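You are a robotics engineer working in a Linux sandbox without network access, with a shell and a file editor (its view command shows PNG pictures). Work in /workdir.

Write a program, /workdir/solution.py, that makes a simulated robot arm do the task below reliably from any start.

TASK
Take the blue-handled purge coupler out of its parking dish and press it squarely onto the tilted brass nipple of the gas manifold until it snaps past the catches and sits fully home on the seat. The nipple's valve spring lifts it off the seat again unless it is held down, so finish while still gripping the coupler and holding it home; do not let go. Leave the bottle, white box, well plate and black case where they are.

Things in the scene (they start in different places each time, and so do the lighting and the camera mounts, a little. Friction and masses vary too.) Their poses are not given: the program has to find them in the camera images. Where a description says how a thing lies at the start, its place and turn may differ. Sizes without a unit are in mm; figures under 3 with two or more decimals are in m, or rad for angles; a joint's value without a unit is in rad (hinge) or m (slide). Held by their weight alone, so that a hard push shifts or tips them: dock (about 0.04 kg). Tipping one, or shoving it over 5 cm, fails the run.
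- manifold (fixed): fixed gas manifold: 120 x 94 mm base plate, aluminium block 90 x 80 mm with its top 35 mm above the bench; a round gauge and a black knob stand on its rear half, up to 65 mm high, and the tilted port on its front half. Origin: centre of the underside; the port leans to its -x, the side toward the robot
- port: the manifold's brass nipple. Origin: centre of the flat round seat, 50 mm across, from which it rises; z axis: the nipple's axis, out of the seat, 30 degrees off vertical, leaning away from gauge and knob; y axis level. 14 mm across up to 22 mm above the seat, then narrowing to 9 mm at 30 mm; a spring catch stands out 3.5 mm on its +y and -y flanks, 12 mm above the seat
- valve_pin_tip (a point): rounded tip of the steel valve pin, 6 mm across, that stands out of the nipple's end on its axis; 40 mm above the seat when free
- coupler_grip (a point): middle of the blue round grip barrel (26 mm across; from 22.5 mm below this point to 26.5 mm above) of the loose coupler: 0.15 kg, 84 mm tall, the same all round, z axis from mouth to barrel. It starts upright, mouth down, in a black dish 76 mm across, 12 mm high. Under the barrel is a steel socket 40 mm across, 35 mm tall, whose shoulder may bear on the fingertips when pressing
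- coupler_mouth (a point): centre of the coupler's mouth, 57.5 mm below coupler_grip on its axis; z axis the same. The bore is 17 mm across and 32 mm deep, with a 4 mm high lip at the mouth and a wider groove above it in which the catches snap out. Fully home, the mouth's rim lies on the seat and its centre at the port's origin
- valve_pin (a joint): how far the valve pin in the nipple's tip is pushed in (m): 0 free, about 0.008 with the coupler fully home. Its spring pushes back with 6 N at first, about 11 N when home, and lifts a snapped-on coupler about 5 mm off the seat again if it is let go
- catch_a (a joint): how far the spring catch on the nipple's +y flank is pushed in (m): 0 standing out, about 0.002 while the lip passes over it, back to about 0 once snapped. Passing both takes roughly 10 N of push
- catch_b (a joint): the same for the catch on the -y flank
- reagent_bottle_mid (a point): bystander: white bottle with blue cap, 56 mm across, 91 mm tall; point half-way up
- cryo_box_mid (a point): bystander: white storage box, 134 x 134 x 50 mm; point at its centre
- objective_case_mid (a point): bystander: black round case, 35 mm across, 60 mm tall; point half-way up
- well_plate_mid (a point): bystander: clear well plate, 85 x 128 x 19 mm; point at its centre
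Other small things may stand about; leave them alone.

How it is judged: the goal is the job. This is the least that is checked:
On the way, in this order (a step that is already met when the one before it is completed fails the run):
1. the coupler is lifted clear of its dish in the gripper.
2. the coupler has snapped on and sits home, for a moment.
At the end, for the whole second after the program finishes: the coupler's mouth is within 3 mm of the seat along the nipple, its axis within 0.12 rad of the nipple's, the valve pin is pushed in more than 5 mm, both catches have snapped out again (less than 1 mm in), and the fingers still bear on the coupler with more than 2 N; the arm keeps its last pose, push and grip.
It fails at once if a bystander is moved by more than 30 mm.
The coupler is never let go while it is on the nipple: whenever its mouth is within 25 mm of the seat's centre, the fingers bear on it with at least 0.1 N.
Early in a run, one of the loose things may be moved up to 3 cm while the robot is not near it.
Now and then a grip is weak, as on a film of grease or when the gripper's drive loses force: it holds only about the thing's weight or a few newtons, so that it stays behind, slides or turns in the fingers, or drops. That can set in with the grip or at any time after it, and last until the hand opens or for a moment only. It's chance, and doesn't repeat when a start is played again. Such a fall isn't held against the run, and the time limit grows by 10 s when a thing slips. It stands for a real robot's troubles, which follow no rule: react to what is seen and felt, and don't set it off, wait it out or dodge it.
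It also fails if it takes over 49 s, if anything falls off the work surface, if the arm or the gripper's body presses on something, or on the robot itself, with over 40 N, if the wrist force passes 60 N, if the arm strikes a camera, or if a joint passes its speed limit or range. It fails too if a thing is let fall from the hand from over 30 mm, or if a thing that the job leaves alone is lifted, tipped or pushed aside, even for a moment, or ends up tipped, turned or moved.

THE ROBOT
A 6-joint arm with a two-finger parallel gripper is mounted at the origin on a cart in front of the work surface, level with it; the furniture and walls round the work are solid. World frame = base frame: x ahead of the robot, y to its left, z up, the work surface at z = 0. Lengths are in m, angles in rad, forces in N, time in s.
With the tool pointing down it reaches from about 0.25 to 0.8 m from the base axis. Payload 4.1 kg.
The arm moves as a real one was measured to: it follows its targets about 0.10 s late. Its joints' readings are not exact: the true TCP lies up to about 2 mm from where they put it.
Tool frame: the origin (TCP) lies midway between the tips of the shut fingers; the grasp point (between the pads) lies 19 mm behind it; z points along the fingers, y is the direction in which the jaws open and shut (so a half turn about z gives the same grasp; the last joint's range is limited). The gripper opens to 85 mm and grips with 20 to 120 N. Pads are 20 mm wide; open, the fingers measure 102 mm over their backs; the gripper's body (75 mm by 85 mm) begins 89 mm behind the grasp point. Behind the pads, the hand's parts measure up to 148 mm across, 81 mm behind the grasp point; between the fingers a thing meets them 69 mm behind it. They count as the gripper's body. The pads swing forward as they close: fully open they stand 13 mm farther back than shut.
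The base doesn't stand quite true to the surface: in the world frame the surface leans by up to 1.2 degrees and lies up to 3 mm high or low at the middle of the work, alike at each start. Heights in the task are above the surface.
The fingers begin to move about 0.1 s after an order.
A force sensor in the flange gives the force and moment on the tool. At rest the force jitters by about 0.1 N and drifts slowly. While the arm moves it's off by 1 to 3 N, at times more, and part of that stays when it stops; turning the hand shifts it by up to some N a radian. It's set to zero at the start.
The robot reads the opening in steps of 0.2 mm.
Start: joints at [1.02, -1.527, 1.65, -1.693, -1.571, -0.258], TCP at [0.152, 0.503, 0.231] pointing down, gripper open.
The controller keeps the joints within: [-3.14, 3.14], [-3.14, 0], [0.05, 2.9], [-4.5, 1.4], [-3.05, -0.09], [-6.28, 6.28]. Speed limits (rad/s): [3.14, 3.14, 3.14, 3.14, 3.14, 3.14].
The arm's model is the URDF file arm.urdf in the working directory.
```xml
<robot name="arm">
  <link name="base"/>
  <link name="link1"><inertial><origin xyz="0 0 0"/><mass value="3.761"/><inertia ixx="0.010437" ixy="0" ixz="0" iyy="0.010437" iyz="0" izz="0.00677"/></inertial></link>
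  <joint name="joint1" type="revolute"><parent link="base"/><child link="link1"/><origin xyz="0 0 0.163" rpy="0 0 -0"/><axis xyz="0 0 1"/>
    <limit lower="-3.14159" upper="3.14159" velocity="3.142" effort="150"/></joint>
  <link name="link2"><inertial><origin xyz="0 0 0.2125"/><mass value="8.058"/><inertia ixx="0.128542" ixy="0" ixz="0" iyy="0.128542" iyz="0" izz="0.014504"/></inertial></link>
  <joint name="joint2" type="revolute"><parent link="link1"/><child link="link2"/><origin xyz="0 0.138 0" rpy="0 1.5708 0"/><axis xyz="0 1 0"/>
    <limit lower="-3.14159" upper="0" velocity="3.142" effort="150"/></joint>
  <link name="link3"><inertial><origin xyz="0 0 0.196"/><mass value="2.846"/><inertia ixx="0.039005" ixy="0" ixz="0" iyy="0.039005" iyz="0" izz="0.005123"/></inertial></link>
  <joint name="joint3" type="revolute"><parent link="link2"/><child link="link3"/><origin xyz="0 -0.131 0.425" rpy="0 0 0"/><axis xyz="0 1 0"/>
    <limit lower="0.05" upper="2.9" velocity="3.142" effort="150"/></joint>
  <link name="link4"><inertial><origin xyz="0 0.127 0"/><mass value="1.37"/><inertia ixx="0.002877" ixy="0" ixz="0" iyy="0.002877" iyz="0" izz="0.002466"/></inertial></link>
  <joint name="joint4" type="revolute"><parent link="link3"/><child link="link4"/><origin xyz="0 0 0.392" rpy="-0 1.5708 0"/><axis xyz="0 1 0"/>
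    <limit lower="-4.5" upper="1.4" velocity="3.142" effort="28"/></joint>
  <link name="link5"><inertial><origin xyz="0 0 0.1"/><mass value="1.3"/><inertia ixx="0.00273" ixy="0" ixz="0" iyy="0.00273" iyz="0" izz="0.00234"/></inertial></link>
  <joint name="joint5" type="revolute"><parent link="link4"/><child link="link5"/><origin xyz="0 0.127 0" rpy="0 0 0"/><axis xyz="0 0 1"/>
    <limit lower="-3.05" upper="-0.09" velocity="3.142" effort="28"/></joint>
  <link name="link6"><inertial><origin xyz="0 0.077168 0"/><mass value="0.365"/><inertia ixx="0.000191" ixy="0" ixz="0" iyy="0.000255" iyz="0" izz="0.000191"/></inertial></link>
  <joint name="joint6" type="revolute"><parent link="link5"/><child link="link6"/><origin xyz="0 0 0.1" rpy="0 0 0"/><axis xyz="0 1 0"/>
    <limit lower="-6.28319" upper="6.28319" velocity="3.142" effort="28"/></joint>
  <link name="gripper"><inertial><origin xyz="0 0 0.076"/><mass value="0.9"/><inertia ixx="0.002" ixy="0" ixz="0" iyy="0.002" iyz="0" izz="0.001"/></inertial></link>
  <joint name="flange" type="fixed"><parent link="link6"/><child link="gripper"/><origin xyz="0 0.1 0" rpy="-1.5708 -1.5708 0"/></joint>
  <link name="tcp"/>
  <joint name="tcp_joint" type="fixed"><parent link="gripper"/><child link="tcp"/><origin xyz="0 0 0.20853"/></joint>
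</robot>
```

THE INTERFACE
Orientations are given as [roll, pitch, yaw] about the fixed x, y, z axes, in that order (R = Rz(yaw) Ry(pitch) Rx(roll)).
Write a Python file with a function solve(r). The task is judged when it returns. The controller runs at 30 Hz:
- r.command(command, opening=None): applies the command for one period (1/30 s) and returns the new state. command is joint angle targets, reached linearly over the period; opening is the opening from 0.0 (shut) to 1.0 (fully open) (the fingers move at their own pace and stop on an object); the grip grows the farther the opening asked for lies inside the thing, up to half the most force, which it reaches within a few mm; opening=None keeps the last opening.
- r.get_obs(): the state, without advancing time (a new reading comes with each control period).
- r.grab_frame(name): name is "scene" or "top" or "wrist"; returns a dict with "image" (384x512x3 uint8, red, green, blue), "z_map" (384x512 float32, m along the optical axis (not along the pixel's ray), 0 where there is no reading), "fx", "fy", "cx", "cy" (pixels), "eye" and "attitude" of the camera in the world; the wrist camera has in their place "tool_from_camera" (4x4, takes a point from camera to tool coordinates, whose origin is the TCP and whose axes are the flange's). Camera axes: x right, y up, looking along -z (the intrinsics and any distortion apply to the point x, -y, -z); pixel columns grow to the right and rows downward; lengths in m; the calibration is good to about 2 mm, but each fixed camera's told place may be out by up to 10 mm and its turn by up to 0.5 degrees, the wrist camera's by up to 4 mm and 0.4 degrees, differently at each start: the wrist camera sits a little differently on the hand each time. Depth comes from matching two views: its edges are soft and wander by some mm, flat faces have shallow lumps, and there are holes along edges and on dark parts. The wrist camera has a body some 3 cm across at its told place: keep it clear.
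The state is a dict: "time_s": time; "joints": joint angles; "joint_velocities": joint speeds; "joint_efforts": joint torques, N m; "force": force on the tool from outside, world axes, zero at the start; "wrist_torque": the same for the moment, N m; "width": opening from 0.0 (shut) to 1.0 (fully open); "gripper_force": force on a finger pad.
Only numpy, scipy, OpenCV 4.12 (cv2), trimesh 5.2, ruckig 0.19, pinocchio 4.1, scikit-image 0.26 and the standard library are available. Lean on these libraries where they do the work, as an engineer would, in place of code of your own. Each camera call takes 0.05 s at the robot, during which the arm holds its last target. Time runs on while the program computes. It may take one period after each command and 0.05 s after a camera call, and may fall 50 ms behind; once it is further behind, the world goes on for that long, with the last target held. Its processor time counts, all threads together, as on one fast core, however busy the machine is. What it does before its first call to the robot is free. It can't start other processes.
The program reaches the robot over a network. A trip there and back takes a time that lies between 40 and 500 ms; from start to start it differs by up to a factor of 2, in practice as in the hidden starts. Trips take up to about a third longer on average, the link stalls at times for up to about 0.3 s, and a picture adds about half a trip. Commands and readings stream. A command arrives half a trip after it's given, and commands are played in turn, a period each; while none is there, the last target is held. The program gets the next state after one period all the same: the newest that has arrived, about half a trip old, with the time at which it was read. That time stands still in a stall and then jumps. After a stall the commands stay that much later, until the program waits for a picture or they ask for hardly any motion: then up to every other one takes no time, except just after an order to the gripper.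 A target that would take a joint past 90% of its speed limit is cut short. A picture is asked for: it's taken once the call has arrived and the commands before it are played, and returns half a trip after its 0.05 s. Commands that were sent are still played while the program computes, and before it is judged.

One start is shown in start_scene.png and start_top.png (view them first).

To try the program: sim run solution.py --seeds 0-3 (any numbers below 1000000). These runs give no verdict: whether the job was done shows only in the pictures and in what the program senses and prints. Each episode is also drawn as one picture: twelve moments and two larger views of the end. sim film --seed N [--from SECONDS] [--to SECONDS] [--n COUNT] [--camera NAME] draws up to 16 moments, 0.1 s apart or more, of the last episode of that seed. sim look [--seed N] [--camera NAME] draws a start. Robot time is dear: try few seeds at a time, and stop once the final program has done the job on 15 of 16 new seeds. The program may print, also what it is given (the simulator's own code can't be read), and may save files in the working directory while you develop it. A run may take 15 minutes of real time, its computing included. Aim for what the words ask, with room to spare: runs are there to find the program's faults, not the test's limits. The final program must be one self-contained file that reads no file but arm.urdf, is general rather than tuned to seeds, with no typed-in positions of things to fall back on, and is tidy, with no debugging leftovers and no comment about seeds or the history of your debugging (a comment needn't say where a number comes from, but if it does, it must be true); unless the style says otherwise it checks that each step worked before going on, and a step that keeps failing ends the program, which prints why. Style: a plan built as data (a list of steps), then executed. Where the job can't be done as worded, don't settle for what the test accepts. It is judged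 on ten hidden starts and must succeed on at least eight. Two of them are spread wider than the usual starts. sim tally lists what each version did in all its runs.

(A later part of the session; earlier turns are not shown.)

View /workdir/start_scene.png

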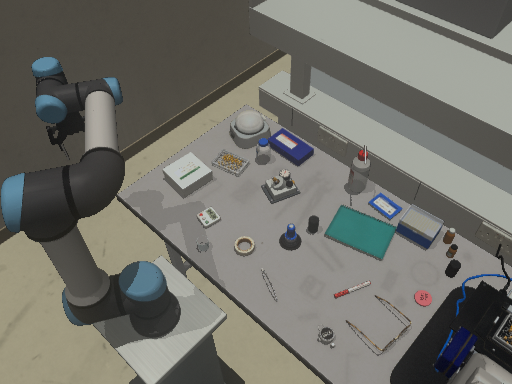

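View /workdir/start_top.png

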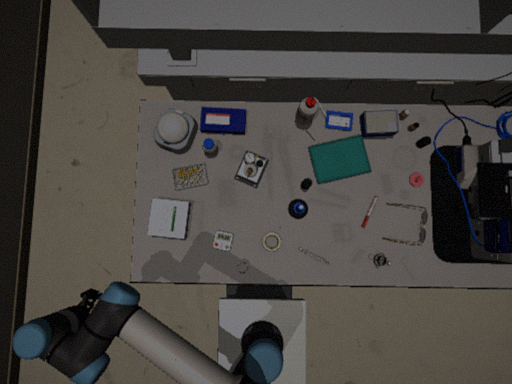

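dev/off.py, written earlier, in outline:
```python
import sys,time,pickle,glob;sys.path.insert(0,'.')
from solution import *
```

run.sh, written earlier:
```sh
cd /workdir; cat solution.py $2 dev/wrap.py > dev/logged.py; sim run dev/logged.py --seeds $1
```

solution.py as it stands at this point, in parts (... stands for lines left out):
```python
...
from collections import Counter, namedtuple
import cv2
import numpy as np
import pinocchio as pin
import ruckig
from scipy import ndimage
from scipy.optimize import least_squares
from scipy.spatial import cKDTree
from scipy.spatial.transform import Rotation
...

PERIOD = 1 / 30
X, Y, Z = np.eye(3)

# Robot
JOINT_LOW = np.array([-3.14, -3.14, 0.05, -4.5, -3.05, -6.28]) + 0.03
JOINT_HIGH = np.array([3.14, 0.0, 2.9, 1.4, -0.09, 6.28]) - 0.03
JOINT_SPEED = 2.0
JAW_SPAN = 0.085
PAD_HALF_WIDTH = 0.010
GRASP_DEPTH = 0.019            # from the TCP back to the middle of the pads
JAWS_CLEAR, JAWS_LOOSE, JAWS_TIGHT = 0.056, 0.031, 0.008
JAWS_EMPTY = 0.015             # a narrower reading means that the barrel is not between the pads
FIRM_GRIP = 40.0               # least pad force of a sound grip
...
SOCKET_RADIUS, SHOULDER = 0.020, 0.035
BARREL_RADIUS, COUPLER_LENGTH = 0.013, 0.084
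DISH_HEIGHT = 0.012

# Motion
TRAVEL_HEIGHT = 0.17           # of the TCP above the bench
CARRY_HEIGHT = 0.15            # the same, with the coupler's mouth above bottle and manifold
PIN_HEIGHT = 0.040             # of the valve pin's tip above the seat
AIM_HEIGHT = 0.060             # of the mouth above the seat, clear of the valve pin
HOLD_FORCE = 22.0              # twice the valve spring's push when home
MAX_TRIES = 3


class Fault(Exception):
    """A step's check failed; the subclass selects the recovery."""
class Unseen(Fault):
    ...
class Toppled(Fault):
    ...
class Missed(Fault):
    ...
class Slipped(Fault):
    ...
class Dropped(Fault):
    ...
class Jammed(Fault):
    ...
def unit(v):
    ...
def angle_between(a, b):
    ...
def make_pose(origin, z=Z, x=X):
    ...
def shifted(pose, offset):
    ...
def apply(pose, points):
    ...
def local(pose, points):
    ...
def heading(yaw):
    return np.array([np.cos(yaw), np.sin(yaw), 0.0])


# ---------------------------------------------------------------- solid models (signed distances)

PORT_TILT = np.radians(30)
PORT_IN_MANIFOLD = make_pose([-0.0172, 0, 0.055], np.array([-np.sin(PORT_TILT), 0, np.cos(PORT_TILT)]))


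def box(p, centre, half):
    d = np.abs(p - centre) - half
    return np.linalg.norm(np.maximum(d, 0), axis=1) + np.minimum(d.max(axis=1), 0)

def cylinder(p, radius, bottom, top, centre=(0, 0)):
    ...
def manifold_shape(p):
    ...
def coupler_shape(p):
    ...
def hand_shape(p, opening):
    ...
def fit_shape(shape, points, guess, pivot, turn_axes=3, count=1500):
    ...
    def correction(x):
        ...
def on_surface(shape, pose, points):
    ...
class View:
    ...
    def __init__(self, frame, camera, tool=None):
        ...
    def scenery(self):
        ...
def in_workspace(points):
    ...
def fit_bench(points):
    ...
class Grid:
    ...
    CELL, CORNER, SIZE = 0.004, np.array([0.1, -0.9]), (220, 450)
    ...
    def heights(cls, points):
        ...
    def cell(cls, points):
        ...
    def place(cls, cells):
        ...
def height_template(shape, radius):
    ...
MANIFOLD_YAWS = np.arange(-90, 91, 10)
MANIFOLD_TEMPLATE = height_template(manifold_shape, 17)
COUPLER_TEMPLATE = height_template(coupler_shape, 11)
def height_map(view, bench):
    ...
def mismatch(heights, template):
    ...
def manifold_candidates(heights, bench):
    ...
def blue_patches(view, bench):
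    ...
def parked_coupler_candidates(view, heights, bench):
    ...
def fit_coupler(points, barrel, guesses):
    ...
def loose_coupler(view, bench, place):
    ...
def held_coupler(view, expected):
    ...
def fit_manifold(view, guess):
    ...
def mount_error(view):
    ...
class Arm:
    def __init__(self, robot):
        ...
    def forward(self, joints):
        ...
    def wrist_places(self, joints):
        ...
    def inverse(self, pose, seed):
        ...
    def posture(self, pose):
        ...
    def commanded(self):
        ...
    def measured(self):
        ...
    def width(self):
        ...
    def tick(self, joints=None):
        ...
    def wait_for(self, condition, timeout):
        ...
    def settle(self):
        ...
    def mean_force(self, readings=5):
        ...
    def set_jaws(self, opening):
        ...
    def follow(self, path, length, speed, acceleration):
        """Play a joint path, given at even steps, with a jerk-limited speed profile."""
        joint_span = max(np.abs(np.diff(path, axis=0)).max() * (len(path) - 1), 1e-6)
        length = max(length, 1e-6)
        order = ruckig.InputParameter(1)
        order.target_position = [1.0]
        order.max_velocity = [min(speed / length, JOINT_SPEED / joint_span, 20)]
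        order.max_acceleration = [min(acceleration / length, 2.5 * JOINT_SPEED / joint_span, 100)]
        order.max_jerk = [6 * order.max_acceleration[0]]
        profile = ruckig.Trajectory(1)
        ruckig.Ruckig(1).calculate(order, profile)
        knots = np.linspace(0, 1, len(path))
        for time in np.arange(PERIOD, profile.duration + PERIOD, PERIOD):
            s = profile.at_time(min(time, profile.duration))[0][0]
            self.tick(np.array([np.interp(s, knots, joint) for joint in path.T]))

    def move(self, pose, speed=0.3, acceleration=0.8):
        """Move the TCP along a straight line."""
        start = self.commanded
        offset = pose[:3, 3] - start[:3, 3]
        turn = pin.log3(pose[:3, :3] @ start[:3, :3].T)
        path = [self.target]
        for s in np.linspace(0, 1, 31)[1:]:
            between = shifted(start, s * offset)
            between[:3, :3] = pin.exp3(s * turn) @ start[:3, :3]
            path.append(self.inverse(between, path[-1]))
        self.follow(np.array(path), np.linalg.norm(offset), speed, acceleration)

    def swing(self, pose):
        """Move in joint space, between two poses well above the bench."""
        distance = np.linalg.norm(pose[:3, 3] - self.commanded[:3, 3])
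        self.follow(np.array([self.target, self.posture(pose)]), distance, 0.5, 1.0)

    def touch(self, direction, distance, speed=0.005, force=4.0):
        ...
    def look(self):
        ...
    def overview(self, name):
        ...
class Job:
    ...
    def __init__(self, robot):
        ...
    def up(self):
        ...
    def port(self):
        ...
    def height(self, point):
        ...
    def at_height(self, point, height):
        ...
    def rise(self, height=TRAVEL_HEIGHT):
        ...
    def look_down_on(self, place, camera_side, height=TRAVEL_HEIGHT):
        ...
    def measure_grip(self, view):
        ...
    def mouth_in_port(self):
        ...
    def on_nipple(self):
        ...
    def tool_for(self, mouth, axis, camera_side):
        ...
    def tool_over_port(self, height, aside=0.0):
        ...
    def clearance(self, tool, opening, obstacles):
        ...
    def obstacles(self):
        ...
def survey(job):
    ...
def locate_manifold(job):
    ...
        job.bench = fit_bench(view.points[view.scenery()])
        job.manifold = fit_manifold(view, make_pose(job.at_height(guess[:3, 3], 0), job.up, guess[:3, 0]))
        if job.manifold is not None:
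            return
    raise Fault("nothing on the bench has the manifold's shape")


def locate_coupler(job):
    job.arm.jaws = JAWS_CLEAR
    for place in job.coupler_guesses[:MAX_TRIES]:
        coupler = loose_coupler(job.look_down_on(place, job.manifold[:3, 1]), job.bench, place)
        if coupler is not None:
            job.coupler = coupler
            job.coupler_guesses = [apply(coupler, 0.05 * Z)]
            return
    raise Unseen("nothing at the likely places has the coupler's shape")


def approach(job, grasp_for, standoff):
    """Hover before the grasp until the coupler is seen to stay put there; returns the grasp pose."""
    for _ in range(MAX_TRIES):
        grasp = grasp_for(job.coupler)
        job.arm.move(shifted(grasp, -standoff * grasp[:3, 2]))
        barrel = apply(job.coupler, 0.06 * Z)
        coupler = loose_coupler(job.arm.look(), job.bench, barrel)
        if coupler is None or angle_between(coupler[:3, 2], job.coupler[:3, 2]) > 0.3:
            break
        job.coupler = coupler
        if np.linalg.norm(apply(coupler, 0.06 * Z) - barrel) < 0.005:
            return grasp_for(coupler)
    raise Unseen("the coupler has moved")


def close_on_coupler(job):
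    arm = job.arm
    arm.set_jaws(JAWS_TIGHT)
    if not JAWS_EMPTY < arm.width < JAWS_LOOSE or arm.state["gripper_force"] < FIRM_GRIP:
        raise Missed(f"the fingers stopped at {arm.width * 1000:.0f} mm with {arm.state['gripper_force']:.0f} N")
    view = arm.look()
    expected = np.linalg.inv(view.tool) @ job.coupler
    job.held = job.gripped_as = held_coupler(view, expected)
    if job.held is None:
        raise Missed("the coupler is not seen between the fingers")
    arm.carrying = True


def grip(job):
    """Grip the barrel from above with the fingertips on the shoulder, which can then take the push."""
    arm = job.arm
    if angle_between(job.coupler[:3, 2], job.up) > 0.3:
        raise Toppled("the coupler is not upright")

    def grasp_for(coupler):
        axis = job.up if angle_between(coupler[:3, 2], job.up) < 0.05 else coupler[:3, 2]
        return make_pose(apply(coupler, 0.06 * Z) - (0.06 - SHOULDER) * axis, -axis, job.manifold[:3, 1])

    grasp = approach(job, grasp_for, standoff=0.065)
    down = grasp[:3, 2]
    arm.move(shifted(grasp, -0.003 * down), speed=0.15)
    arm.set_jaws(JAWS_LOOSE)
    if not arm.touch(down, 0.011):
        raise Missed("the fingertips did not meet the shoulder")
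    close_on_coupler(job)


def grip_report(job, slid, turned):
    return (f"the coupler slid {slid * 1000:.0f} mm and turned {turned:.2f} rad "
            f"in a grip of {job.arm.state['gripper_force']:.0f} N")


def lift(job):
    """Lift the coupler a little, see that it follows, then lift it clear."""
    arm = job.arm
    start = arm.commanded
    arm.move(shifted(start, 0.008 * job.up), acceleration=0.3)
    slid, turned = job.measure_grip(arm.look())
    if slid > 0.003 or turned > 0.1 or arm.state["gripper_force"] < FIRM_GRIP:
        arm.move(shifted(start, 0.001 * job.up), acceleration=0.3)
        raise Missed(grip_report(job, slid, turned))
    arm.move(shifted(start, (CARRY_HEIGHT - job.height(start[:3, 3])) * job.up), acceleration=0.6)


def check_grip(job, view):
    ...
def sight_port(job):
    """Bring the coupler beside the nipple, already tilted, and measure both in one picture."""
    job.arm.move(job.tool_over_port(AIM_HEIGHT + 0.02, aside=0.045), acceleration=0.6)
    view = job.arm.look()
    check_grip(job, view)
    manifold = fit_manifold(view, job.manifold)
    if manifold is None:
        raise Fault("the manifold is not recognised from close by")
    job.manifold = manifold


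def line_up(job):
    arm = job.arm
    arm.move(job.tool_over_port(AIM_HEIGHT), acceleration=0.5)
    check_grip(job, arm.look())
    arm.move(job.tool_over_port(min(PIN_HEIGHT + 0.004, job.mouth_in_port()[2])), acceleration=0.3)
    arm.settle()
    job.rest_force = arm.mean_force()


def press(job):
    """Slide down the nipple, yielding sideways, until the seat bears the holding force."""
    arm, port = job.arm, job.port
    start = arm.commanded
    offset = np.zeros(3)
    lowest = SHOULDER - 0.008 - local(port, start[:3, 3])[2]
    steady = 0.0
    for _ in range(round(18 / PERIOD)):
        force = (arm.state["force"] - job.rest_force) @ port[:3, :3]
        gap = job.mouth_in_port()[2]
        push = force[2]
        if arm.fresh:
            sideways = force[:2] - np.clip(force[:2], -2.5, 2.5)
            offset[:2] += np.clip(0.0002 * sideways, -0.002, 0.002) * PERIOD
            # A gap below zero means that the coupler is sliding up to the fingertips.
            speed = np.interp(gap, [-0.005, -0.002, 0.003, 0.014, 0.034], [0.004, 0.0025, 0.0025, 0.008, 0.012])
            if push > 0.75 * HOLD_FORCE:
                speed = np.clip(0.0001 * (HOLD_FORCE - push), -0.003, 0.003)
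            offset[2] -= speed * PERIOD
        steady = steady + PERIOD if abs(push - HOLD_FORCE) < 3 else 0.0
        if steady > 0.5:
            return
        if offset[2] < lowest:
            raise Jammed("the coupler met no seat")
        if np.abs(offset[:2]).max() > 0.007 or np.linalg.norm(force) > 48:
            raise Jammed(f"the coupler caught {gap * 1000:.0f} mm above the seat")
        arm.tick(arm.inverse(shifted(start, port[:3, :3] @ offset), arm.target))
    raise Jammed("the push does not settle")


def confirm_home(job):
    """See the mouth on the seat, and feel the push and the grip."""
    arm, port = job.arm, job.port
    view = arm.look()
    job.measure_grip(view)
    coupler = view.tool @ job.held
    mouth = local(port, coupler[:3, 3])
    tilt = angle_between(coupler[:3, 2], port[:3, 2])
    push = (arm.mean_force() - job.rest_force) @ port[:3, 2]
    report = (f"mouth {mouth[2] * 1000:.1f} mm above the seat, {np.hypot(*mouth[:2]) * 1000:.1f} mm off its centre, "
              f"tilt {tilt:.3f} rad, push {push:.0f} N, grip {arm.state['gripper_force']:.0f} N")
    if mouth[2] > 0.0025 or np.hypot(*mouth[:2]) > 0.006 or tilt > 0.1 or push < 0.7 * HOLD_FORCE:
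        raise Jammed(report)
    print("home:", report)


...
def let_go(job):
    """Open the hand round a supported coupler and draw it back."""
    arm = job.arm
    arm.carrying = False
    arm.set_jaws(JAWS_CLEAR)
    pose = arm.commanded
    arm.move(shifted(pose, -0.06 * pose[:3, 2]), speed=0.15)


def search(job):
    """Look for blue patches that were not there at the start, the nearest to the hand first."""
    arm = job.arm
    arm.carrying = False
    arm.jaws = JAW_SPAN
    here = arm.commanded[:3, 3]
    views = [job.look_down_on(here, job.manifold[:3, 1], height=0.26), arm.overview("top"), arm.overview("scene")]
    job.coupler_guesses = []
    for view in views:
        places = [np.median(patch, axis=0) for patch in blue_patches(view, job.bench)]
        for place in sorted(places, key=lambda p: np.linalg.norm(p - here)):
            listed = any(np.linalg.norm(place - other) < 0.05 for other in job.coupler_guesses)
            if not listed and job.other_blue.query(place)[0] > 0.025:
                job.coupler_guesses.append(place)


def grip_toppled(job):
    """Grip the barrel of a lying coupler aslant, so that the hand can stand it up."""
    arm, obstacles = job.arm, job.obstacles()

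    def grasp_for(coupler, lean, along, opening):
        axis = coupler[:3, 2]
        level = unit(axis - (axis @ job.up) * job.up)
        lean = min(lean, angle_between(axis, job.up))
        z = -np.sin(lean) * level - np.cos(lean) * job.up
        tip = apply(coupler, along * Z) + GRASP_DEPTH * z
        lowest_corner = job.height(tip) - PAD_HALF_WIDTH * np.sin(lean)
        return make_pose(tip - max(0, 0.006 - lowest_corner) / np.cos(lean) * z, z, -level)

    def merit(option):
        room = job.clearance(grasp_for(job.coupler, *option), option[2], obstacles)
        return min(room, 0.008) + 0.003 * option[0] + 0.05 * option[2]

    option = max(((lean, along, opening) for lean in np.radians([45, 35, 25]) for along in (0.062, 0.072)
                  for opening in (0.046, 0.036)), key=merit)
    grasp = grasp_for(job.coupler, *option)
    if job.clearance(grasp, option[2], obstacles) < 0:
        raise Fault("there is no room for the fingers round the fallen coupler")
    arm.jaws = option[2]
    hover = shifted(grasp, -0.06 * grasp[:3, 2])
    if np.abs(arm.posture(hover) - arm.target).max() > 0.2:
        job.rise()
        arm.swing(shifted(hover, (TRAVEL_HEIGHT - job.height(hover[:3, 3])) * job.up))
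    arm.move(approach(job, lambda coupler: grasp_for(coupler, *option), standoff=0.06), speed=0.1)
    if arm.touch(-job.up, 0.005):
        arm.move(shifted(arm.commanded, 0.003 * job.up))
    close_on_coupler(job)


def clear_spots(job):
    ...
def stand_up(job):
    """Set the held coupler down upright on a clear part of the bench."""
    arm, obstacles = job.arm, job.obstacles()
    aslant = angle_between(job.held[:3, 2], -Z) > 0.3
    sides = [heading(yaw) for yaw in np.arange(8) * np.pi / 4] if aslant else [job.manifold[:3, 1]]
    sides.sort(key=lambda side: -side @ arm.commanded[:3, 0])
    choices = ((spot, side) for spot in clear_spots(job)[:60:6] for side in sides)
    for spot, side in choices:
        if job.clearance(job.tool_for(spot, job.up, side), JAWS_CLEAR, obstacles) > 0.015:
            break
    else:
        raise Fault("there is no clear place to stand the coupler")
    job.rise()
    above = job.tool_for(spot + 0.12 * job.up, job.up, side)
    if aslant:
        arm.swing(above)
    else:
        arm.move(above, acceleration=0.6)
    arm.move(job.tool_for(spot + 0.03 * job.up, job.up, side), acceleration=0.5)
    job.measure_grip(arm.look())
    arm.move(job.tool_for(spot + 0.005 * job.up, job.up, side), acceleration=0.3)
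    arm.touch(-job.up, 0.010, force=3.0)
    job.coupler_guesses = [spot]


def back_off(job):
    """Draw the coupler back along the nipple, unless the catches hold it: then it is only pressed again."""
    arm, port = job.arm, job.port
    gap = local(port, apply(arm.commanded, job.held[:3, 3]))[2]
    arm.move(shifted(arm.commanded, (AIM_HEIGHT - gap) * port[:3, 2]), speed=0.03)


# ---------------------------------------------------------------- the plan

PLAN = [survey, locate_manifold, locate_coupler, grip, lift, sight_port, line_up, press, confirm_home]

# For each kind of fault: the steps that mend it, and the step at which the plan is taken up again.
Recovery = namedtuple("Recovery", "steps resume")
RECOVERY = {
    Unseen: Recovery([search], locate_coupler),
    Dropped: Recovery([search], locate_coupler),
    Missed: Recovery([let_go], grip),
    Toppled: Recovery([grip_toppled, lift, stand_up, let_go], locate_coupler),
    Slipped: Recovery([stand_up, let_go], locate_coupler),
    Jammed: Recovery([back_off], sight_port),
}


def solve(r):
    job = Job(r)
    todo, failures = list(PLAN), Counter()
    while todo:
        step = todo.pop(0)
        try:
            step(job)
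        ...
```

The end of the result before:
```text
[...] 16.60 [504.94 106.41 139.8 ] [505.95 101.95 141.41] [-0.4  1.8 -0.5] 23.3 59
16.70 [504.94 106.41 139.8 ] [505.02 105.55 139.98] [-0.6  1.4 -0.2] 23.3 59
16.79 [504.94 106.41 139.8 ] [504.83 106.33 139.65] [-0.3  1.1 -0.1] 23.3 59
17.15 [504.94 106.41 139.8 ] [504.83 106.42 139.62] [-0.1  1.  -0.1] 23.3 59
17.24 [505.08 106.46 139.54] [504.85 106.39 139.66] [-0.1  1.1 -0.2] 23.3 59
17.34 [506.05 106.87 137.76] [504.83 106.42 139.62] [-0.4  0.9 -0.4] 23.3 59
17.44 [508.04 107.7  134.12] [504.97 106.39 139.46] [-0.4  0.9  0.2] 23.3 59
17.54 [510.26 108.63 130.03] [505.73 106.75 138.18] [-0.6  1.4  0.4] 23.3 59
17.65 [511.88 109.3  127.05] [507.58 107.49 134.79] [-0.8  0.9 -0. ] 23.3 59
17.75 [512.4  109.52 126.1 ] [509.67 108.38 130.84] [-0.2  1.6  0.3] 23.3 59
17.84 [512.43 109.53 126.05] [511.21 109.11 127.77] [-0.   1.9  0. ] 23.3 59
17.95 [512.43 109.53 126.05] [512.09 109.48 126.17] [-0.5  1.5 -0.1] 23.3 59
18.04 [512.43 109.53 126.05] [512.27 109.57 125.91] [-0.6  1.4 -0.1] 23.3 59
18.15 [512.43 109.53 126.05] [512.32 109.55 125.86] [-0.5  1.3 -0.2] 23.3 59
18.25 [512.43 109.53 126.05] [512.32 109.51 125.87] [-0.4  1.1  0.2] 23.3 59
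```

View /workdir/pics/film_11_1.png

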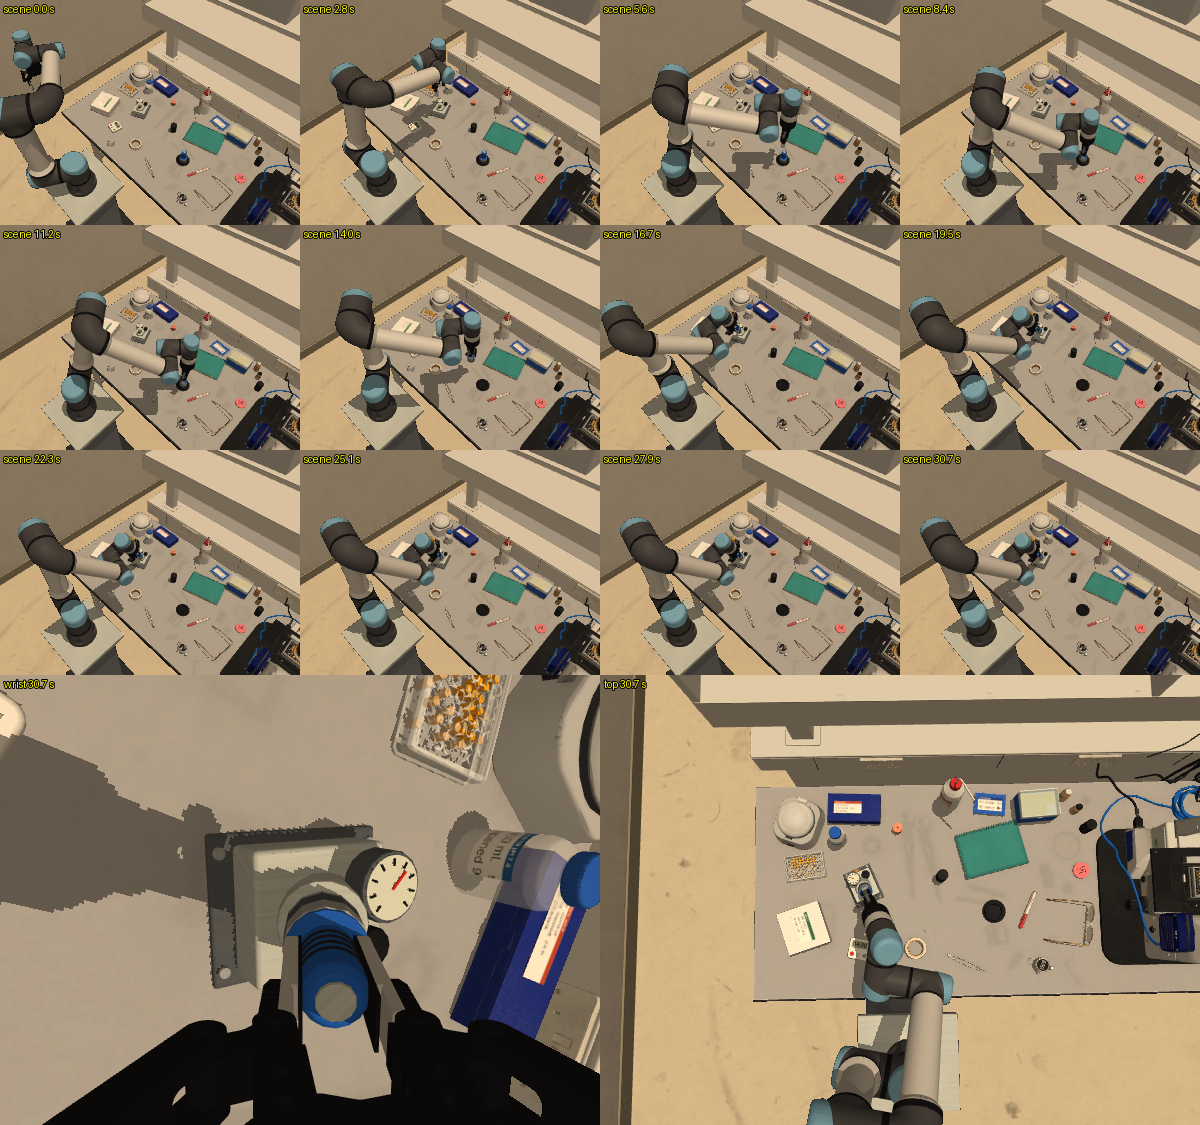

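```bash
cd /workdir; cat > dev/ov.py <<'E'
from off import *
np.set_printoptions(suppress=True,precision=2,linewidth=200)
M=pin.buildModelFromUrdf('arm.urdf');D=M.createData()
def fk(q): pin.framesForwardKinematics(M,D,np.asarray(q));return D.oMf[M.getFrameId('tcp')].homogeneous.copy()
def load(fn,step='sight_port'):
    d=pickle.load(open(fn,'rb'));_,_,f,o=[f for f in d['frames'] if f[0]==step][-1];e=[e for e in d['ev'] if e[0]==step][-1][2]
    T=fk(o['joints']);C=T@shifted(f['tool_from_camera'],-d['cam']);return d,f,e,T,C,View(f,C,T)
if __name__=='__main__':
  rows=[]
  for fn in sys.argv[1:]:
    d,f,e,T,C,v=load(fn);S=5
    man=fit_manifold(v,e['manifold']);port=man@PORT_IN_MANIFOLD;held=T@held_coupler(v,e['held'])
    im=cv2.resize(f['image'][...,::-1],None,fx=S,fy=S,interpolation=cv2.INTER_CUBIC)
    dep=cv2.resize(cv2.applyColorMap(((f['z_map']*1e3*8)%256).astype(np.uint8),cv2.COLORMAP_HSV),None,fx=S,fy=S,interpolation=cv2.INTER_NEAREST)
    def circ(P,r,z,c=(0,0)):
        t=np.linspace(0,6.283,40);p=local(C,apply(P,np.c_[c[0]+r*np.cos(t),c[1]+r*np.sin(t),z+0*t]))
        for u,w in zip(f['cx']+f['fx']*p[:,0]/-p[:,2],f['cy']-f['fy']*p[:,1]/-p[:,2]):
            cv2.circle(im,(round((u+.5)*S),round((w+.5)*S)),1,(0,0,255),-1);cv2.circle(dep,(round((u+.5)*S),round((w+.5)*S)),1,(0,0,0),-1)
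    circ(port,.025,0);circ(port,.0105,0);circ(port,.003,.037);circ(port,.0045,.03);circ(man,.0195,.065,(.022,.018));circ(man,.0115,.052,(.022,-.021))
    circ(held,.02,.035);circ(held,.008,.085);circ(held,.02,0);circ(held,.013,.081)
    sl=np.s_[80*S:315*S,200*S:370*S];rows.append(np.hstack([im[sl],dep[sl]]) if len(sys.argv)<3 else im[sl])
  cv2.imwrite('dev/a.png',np.hstack(rows))
E
python dev/ov.py dev/logs/21618297.pkl dev/logs/21591134.pkl && echo ok
```

```text
ok
```

View /workdir/dev/a.png

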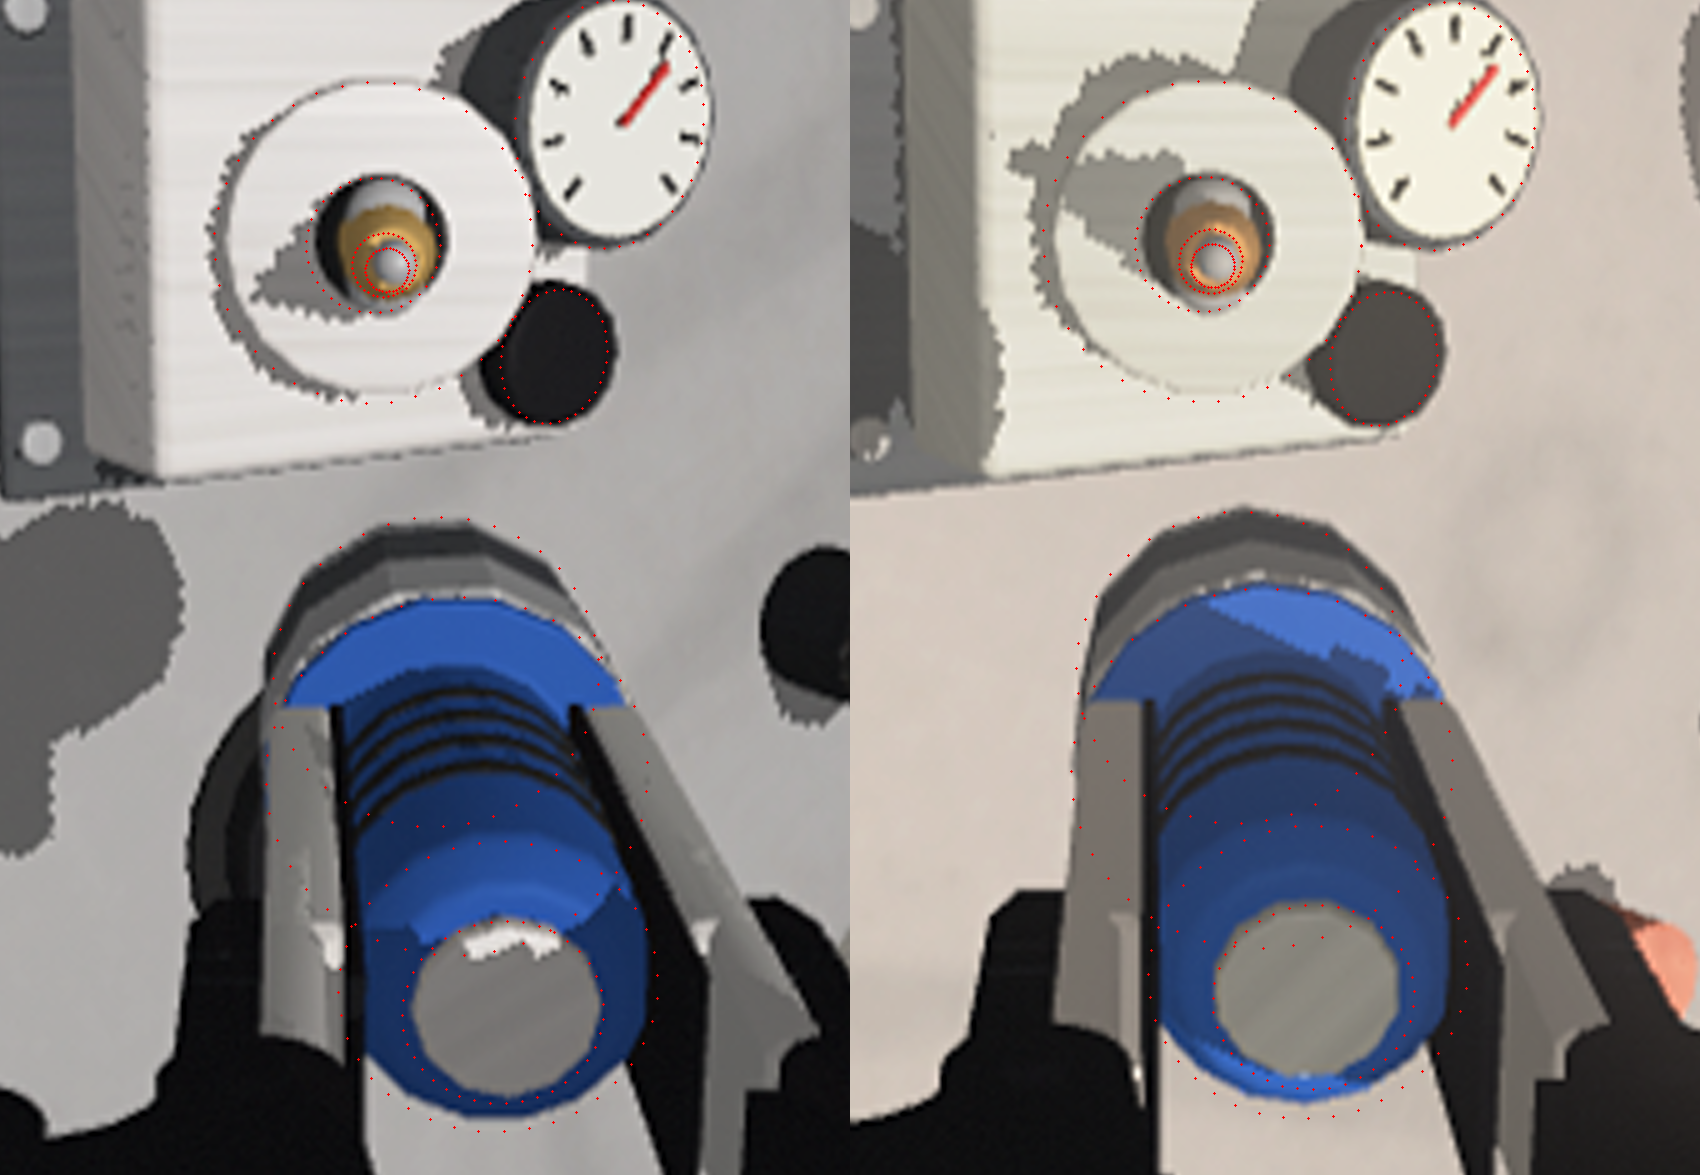

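```bash
cd /workdir; cat > dev/ed.py <<'E'
s=open('solution.py').read()
def rep(a,b):
    global s
    assert s.count(a)==1,a
    s=s.replace(a,b)
def between(a,b,new):
    global s
    i=s.index(a);j=s.index(b,i);s=s[:i]+new+s[j:]
def save(): open('solution.py','w').write(s)
E
python - <<'E'
exec(open('dev/ed.py').read())
rep("[-0.0172, 0, 0.055]","[-0.0165, 0, 0.0553]")
rep("JOINT_SPEED = 2.0","JOINT_SPEED = 2.2\nARM_STIFFNESS = 35e3           # N/m, pressing on the seat")
rep("AIM_HEIGHT = 0.060 ","AIM_HEIGHT = 0.052 ")
rep("2.5 * JOINT_SPEED / joint_span","3 * JOINT_SPEED / joint_span")
rep("[6 * order.max_acceleration[0]]","[8 * order.max_acceleration[0]]")
rep("speed=0.3, acceleration=0.8):","speed=0.35, acceleration=1.0):")
rep("distance, 0.5, 1.0)","distance, 0.6, 1.5)")
between("def locate_coupler","def grip_report",'''def locate_coupler(job):
    job.arm.jaws = JAWS_CLEAR
    for place in job.coupler_guesses[:MAX_TRIES]:
        coupler = loose_coupler(job.look_down_on(place, job.manifold[:3, 1]), job.bench, place)
        if coupler is not None:
            job.coupler = coupler
            return
    raise Unseen("nothing at the likely places has the coupler's shape")


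def approach(job, grasp_for, standoff):
    """Hover before the grasp until the coupler is seen to stay put there; returns the grasp pose."""
    arm = job.arm
    for _ in range(MAX_TRIES):
        grasp = grasp_for(job.coupler)
        hover = shifted(grasp, -standoff * grasp[:3, 2])
        if np.abs(arm.posture(hover) - arm.target).max() > 0.4:
            job.rise(CARRY_HEIGHT)
            arm.swing(shifted(hover, (CARRY_HEIGHT - job.height(hover[:3, 3])) * job.up))
        arm.move(hover)
        barrel = apply(job.coupler, 0.06 * Z)
        coupler = loose_coupler(arm.look(), job.bench, barrel)
        if coupler is None or angle_between(coupler[:3, 2], job.coupler[:3, 2]) > 0.3:
            break
        job.coupler = coupler
        if np.linalg.norm(apply(coupler, 0.06 * Z) - barrel) < 0.006:
            return grasp_for(coupler)
    raise Unseen("the coupler has moved")


def close_on_coupler(job):
    arm = job.arm
    arm.set_jaws(JAWS_TIGHT)
    view = arm.look()
    if not JAWS_EMPTY < arm.width < JAWS_LOOSE or arm.state["gripper_force"] < FIRM_GRIP:
        raise Missed(f"the fingers stopped at {arm.width * 1000:.0f} mm with {arm.state['gripper_force']:.0f} N")
    job.held = job.gripped_as = held_coupler(view, np.linalg.inv(view.tool) @ job.coupler)
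    if job.held is None:
        raise Missed("the coupler is not seen between the fingers")
    arm.carrying = True


def grip(job):
    """Grip the barrel from above with the fingertips on the shoulder, which can then take the push."""
    arm = job.arm
    if angle_between(job.coupler[:3, 2], job.up) > 0.3:
        raise Toppled("the coupler is not upright")

    def grasp_for(coupler):
        axis = job.up if angle_between(coupler[:3, 2], job.up) < 0.05 else coupler[:3, 2]
        return make_pose(apply(coupler, 0.06 * Z) - (0.06 - SHOULDER) * axis, -axis, job.manifold[:3, 1])

    arm.jaws = JAWS_CLEAR
    grasp = approach(job, grasp_for, standoff=0.065)
    down = grasp[:3, 2]
    arm.move(shifted(grasp, -0.003 * down), speed=0.2)
    arm.jaws = JAWS_LOOSE
    if not arm.touch(down, 0.011):
        raise Missed("the fingertips did not meet the shoulder")
    close_on_coupler(job)


''')
rep("0.008 * job.up), acceleration=0.3)","0.008 * job.up))")
rep("0.001 * job.up), acceleration=0.3)","0.001 * job.up))")
rep("* job.up), acceleration=0.6)","* job.up))")
rep("job.tool_over_port(AIM_HEIGHT + 0.02, aside=0.045), acceleration=0.6)","job.tool_over_port(AIM_HEIGHT + 0.02, aside=0.045))")
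between("def line_up","def confirm_home",'''def line_up(job):
    arm = job.arm
    arm.move(job.tool_over_port(AIM_HEIGHT))
    check_grip(job, arm.look())
    job.rest_force = arm.mean_force(3)
    arm.move(job.tool_over_port(min(PIN_HEIGHT + 0.004, job.mouth_in_port()[2])))


def press(job):
    """Slide down the nipple, yielding sideways, until the seat bears the holding force.

    The command may lead the newest reading only a little, which bounds the force however late the readings are.
    """
    arm, port = job.arm, job.port
    start = arm.commanded
    offset = np.zeros(3)
    lowest = SHOULDER - 0.008 - local(port, start[:3, 3])[2]
    bearing, steady = False, 0.0
    for _ in range(round(18 / PERIOD)):
        force = (arm.state["force"] - job.rest_force) @ port[:3, :3]
        push, gap = force[2], job.mouth_in_port()[2]
        reached = (arm.measured[:3, 3] - start[:3, 3]) @ port[:3, 2]
        if arm.fresh:
            sideways = force[:2] - np.clip(force[:2], -2.5, 2.5)
            offset[:2] += np.clip(0.0002 * sideways, -0.002, 0.002) * PERIOD
            if bearing:
                offset[2] -= np.clip(1.2 * (HOLD_FORCE - push) / ARM_STIFFNESS, -0.002, 0.002) * PERIOD
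                bearing = push > 0.55 * HOLD_FORCE
            elif push > 0.8 * HOLD_FORCE:
                offset[2] = reached - HOLD_FORCE / ARM_STIFFNESS
                bearing = True
            else:
                # A gap well below zero means that the coupler is sliding up to the fingertips.
                lead = np.interp(gap, [-0.005, -0.003, 0.002, 0.010, 0.034], [0.0014, 0.0010, 0.0010, 0.003, 0.004])
                offset[2] = min(offset[2], max(offset[2] - 0.014 * PERIOD, reached - lead))
        steady = steady + PERIOD if bearing and abs(push - HOLD_FORCE) < 3 else 0.0
        if steady > 0.4:
            return
        if offset[2] < lowest:
            raise Jammed("the coupler met no seat")
        if np.abs(offset[:2]).max() > 0.007 or np.linalg.norm(force[:2]) > 25:
            raise Jammed(f"the coupler caught {gap * 1000:.0f} mm above the seat")
        arm.tick(arm.inverse(shifted(start, port[:3, :3] @ offset), arm.target))
    raise Jammed("the push does not settle")


''')
rep("-0.06 * pose[:3, 2]), speed=0.15)","-0.065 * pose[:3, 2]), speed=0.2)")
between("def search(job)","def grip_toppled",'''def search(job):
    """Find the coupler among the blue patches that were not there at the start, the nearest to the hand first."""
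    arm = job.arm
    arm.carrying = False
    arm.jaws = JAW_SPAN
    here = arm.commanded[:3, 3]

    def new_patches(view):
        places = [np.median(patch, axis=0) for patch in blue_patches(view, job.bench)]
        return sorted((p for p in places if job.other_blue.query(p)[0] > 0.025), key=lambda p: np.linalg.norm(p - here))

    view = job.look_down_on(here, job.manifold[:3, 1], height=0.24)
    job.coupler_guesses = new_patches(view)
    for place in job.coupler_guesses:
        coupler = loose_coupler(view, job.bench, place)
        if coupler is not None:
            job.coupler = coupler
            return
    for name in ("top", "scene"):
        for place in new_patches(arm.overview(name)):
            if all(np.linalg.norm(place - listed) > 0.05 for listed in job.coupler_guesses):
                job.coupler_guesses.append(place)
    locate_coupler(job)


''')
between("    hover = shifted(grasp, -0.06 * grasp[:3, 2])\n    if np.abs(arm.posture","    arm.move(approach(","")
rep("standoff=0.06), speed=0.1)","standoff=0.065), speed=0.15)")
rep('''    job.rise()
    above''','''    job.rise(CARRY_HEIGHT)
    above''')
rep("arm.move(above, acceleration=0.6)","arm.move(above)")
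rep("side), acceleration=0.5)","side))")
rep('''0.005 * job.up, job.up, side), acceleration=0.3)
    arm.touch(-job.up, 0.010, force=3.0)
    job.coupler_guesses = [spot]''','''0.004 * job.up, job.up, side))
    arm.touch(-job.up, 0.009, force=3.0)
    job.coupler = make_pose(spot, job.up)''')
rep("Draw the coupler back along the nipple, unless the catches hold it: then it is only pressed again.","Draw the coupler back along the nipple.")
between("RECOVERY = {","def solve",'''RECOVERY = {
    Unseen: Recovery([search], grip),
    Dropped: Recovery([search], grip),
    Missed: Recovery([let_go], grip),
    Toppled: Recovery([grip_toppled, lift, stand_up, let_go], grip),
    Slipped: Recovery([stand_up, let_go], grip),
    Jammed: Recovery([back_off], sight_port),
}


''')
save()
E
sh dev/run.sh 2-5
```

```text
seed 2: ran (24.07 s, 0.72 s of it while the program computed)
  peaks (forces smoothed over 0.04 s; joint_speed as a share of its limit): {'wrist_N': 24.15, 'joint_speed': 0.37}
  printed:
    home: mouth -1.1 mm above the seat, 1.3 mm off its centre, tilt 0.005 rad, push 21 N, grip 64 N
    1 s later: F [-1.4  0.5 20.6] grip 63.8 w 23.3
    survey 0.6 locate_manifold 2.5 locate_coupler 4.2 grip 8.8 lift 10.6 sight_port 12.4 line_up 14.2 press 20.7 confirm_home 21.7
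    dev/logs/21841190.pkl cam [-2.5  0.7  0. ] man (array([0.527, 0.12 ]), -21) held (array([ 1.2,  0.6, 33.8]), array([-0.012, -0.01 ]))
seed 3: ran (22.78 s, 0.72 s of it while the program computed)
  peaks (forces smoothed over 0.04 s; joint_speed as a share of its limit): {'wrist_N': 25.83, 'joint_speed': 0.47}
  printed:
    home: mouth -0.6 mm above the seat, 0.6 mm off its centre, tilt 0.010 rad, push 21 N, grip 65 N
    1 s later: F [-1.7 -0.4 20.7] grip 64.6 w 23.3
    survey 0.4 locate_manifold 2.5 locate_coupler 4.2 grip 9.3 lift 10.8 sight_port 12.3 line_up 14.0 press 19.5 confirm_home 20.4
    dev/logs/21829269.pkl cam [0.4 0.2 0. ] man (array([0.606, 0.053]), 5) held (array([ 0.7, -0.3, 32.2]), array([-0.017,  0.001]))
seed 4: ran (26.67 s, 0.96 s of it while the program computed)
  peaks (forces smoothed over 0.04 s; joint_speed as a share of its limit): {'wrist_N': 20.7, 'joint_speed': 0.33}
  printed:
    home: mouth -0.5 mm above the seat, 1.3 mm off its centre, tilt 0.004 rad, push 20 N, grip 63 N
    1 s later: F [-1.9 -0.1 20.3] grip 63.3 w 23.3
    survey 0.6 locate_manifold 2.9 locate_coupler 5.1 grip 9.2 lift 10.9 sight_port 12.8 line_up 14.9 press 23.3 confirm_home 24.2
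    dev/logs/21854832.pkl cam [1.3 0.  0. ] man (array([ 0.662, -0.015]), -21) held (array([ 1.1,  1. , 36.6]), array([-0.019, -0.024]))
seed 5: ran (23.24 s, 0.77 s of it while the program computed)
  peaks (forces smoothed over 0.04 s; joint_speed as a share of its limit): {'wrist_N': 21.64, 'joint_speed': 0.36}
  printed:
    home: mouth -0.5 mm above the seat, 0.9 mm off its centre, tilt 0.006 rad, push 20 N, grip 63 N
    1 s later: F [-2.  -0.4 20.6] grip 63.1 w 23.3
    survey 0.5 locate_manifold 2.5 locate_coupler 4.7 grip 8.7 lift 10.2 sight_port 12.2 line_up 14.0 press 19.9 confirm_home 20.9
    dev/logs/21850176.pkl cam [3.  1.2 0. ] man (array([0.634, 0.095]), -11) held (array([ 0.7, -0. , 35.9]), array([-0.012, -0.002]))
seed 2 drawn, picture: /workdir/pics/film_15_2.png
seed 3 drawn, picture: /workdir/pics/film_15_3.png
seed 4 drawn, picture: /workdir/pics/film_15_4.png
seed 5 drawn, picture: /workdir/pics/film_15_5.png
4 run
```

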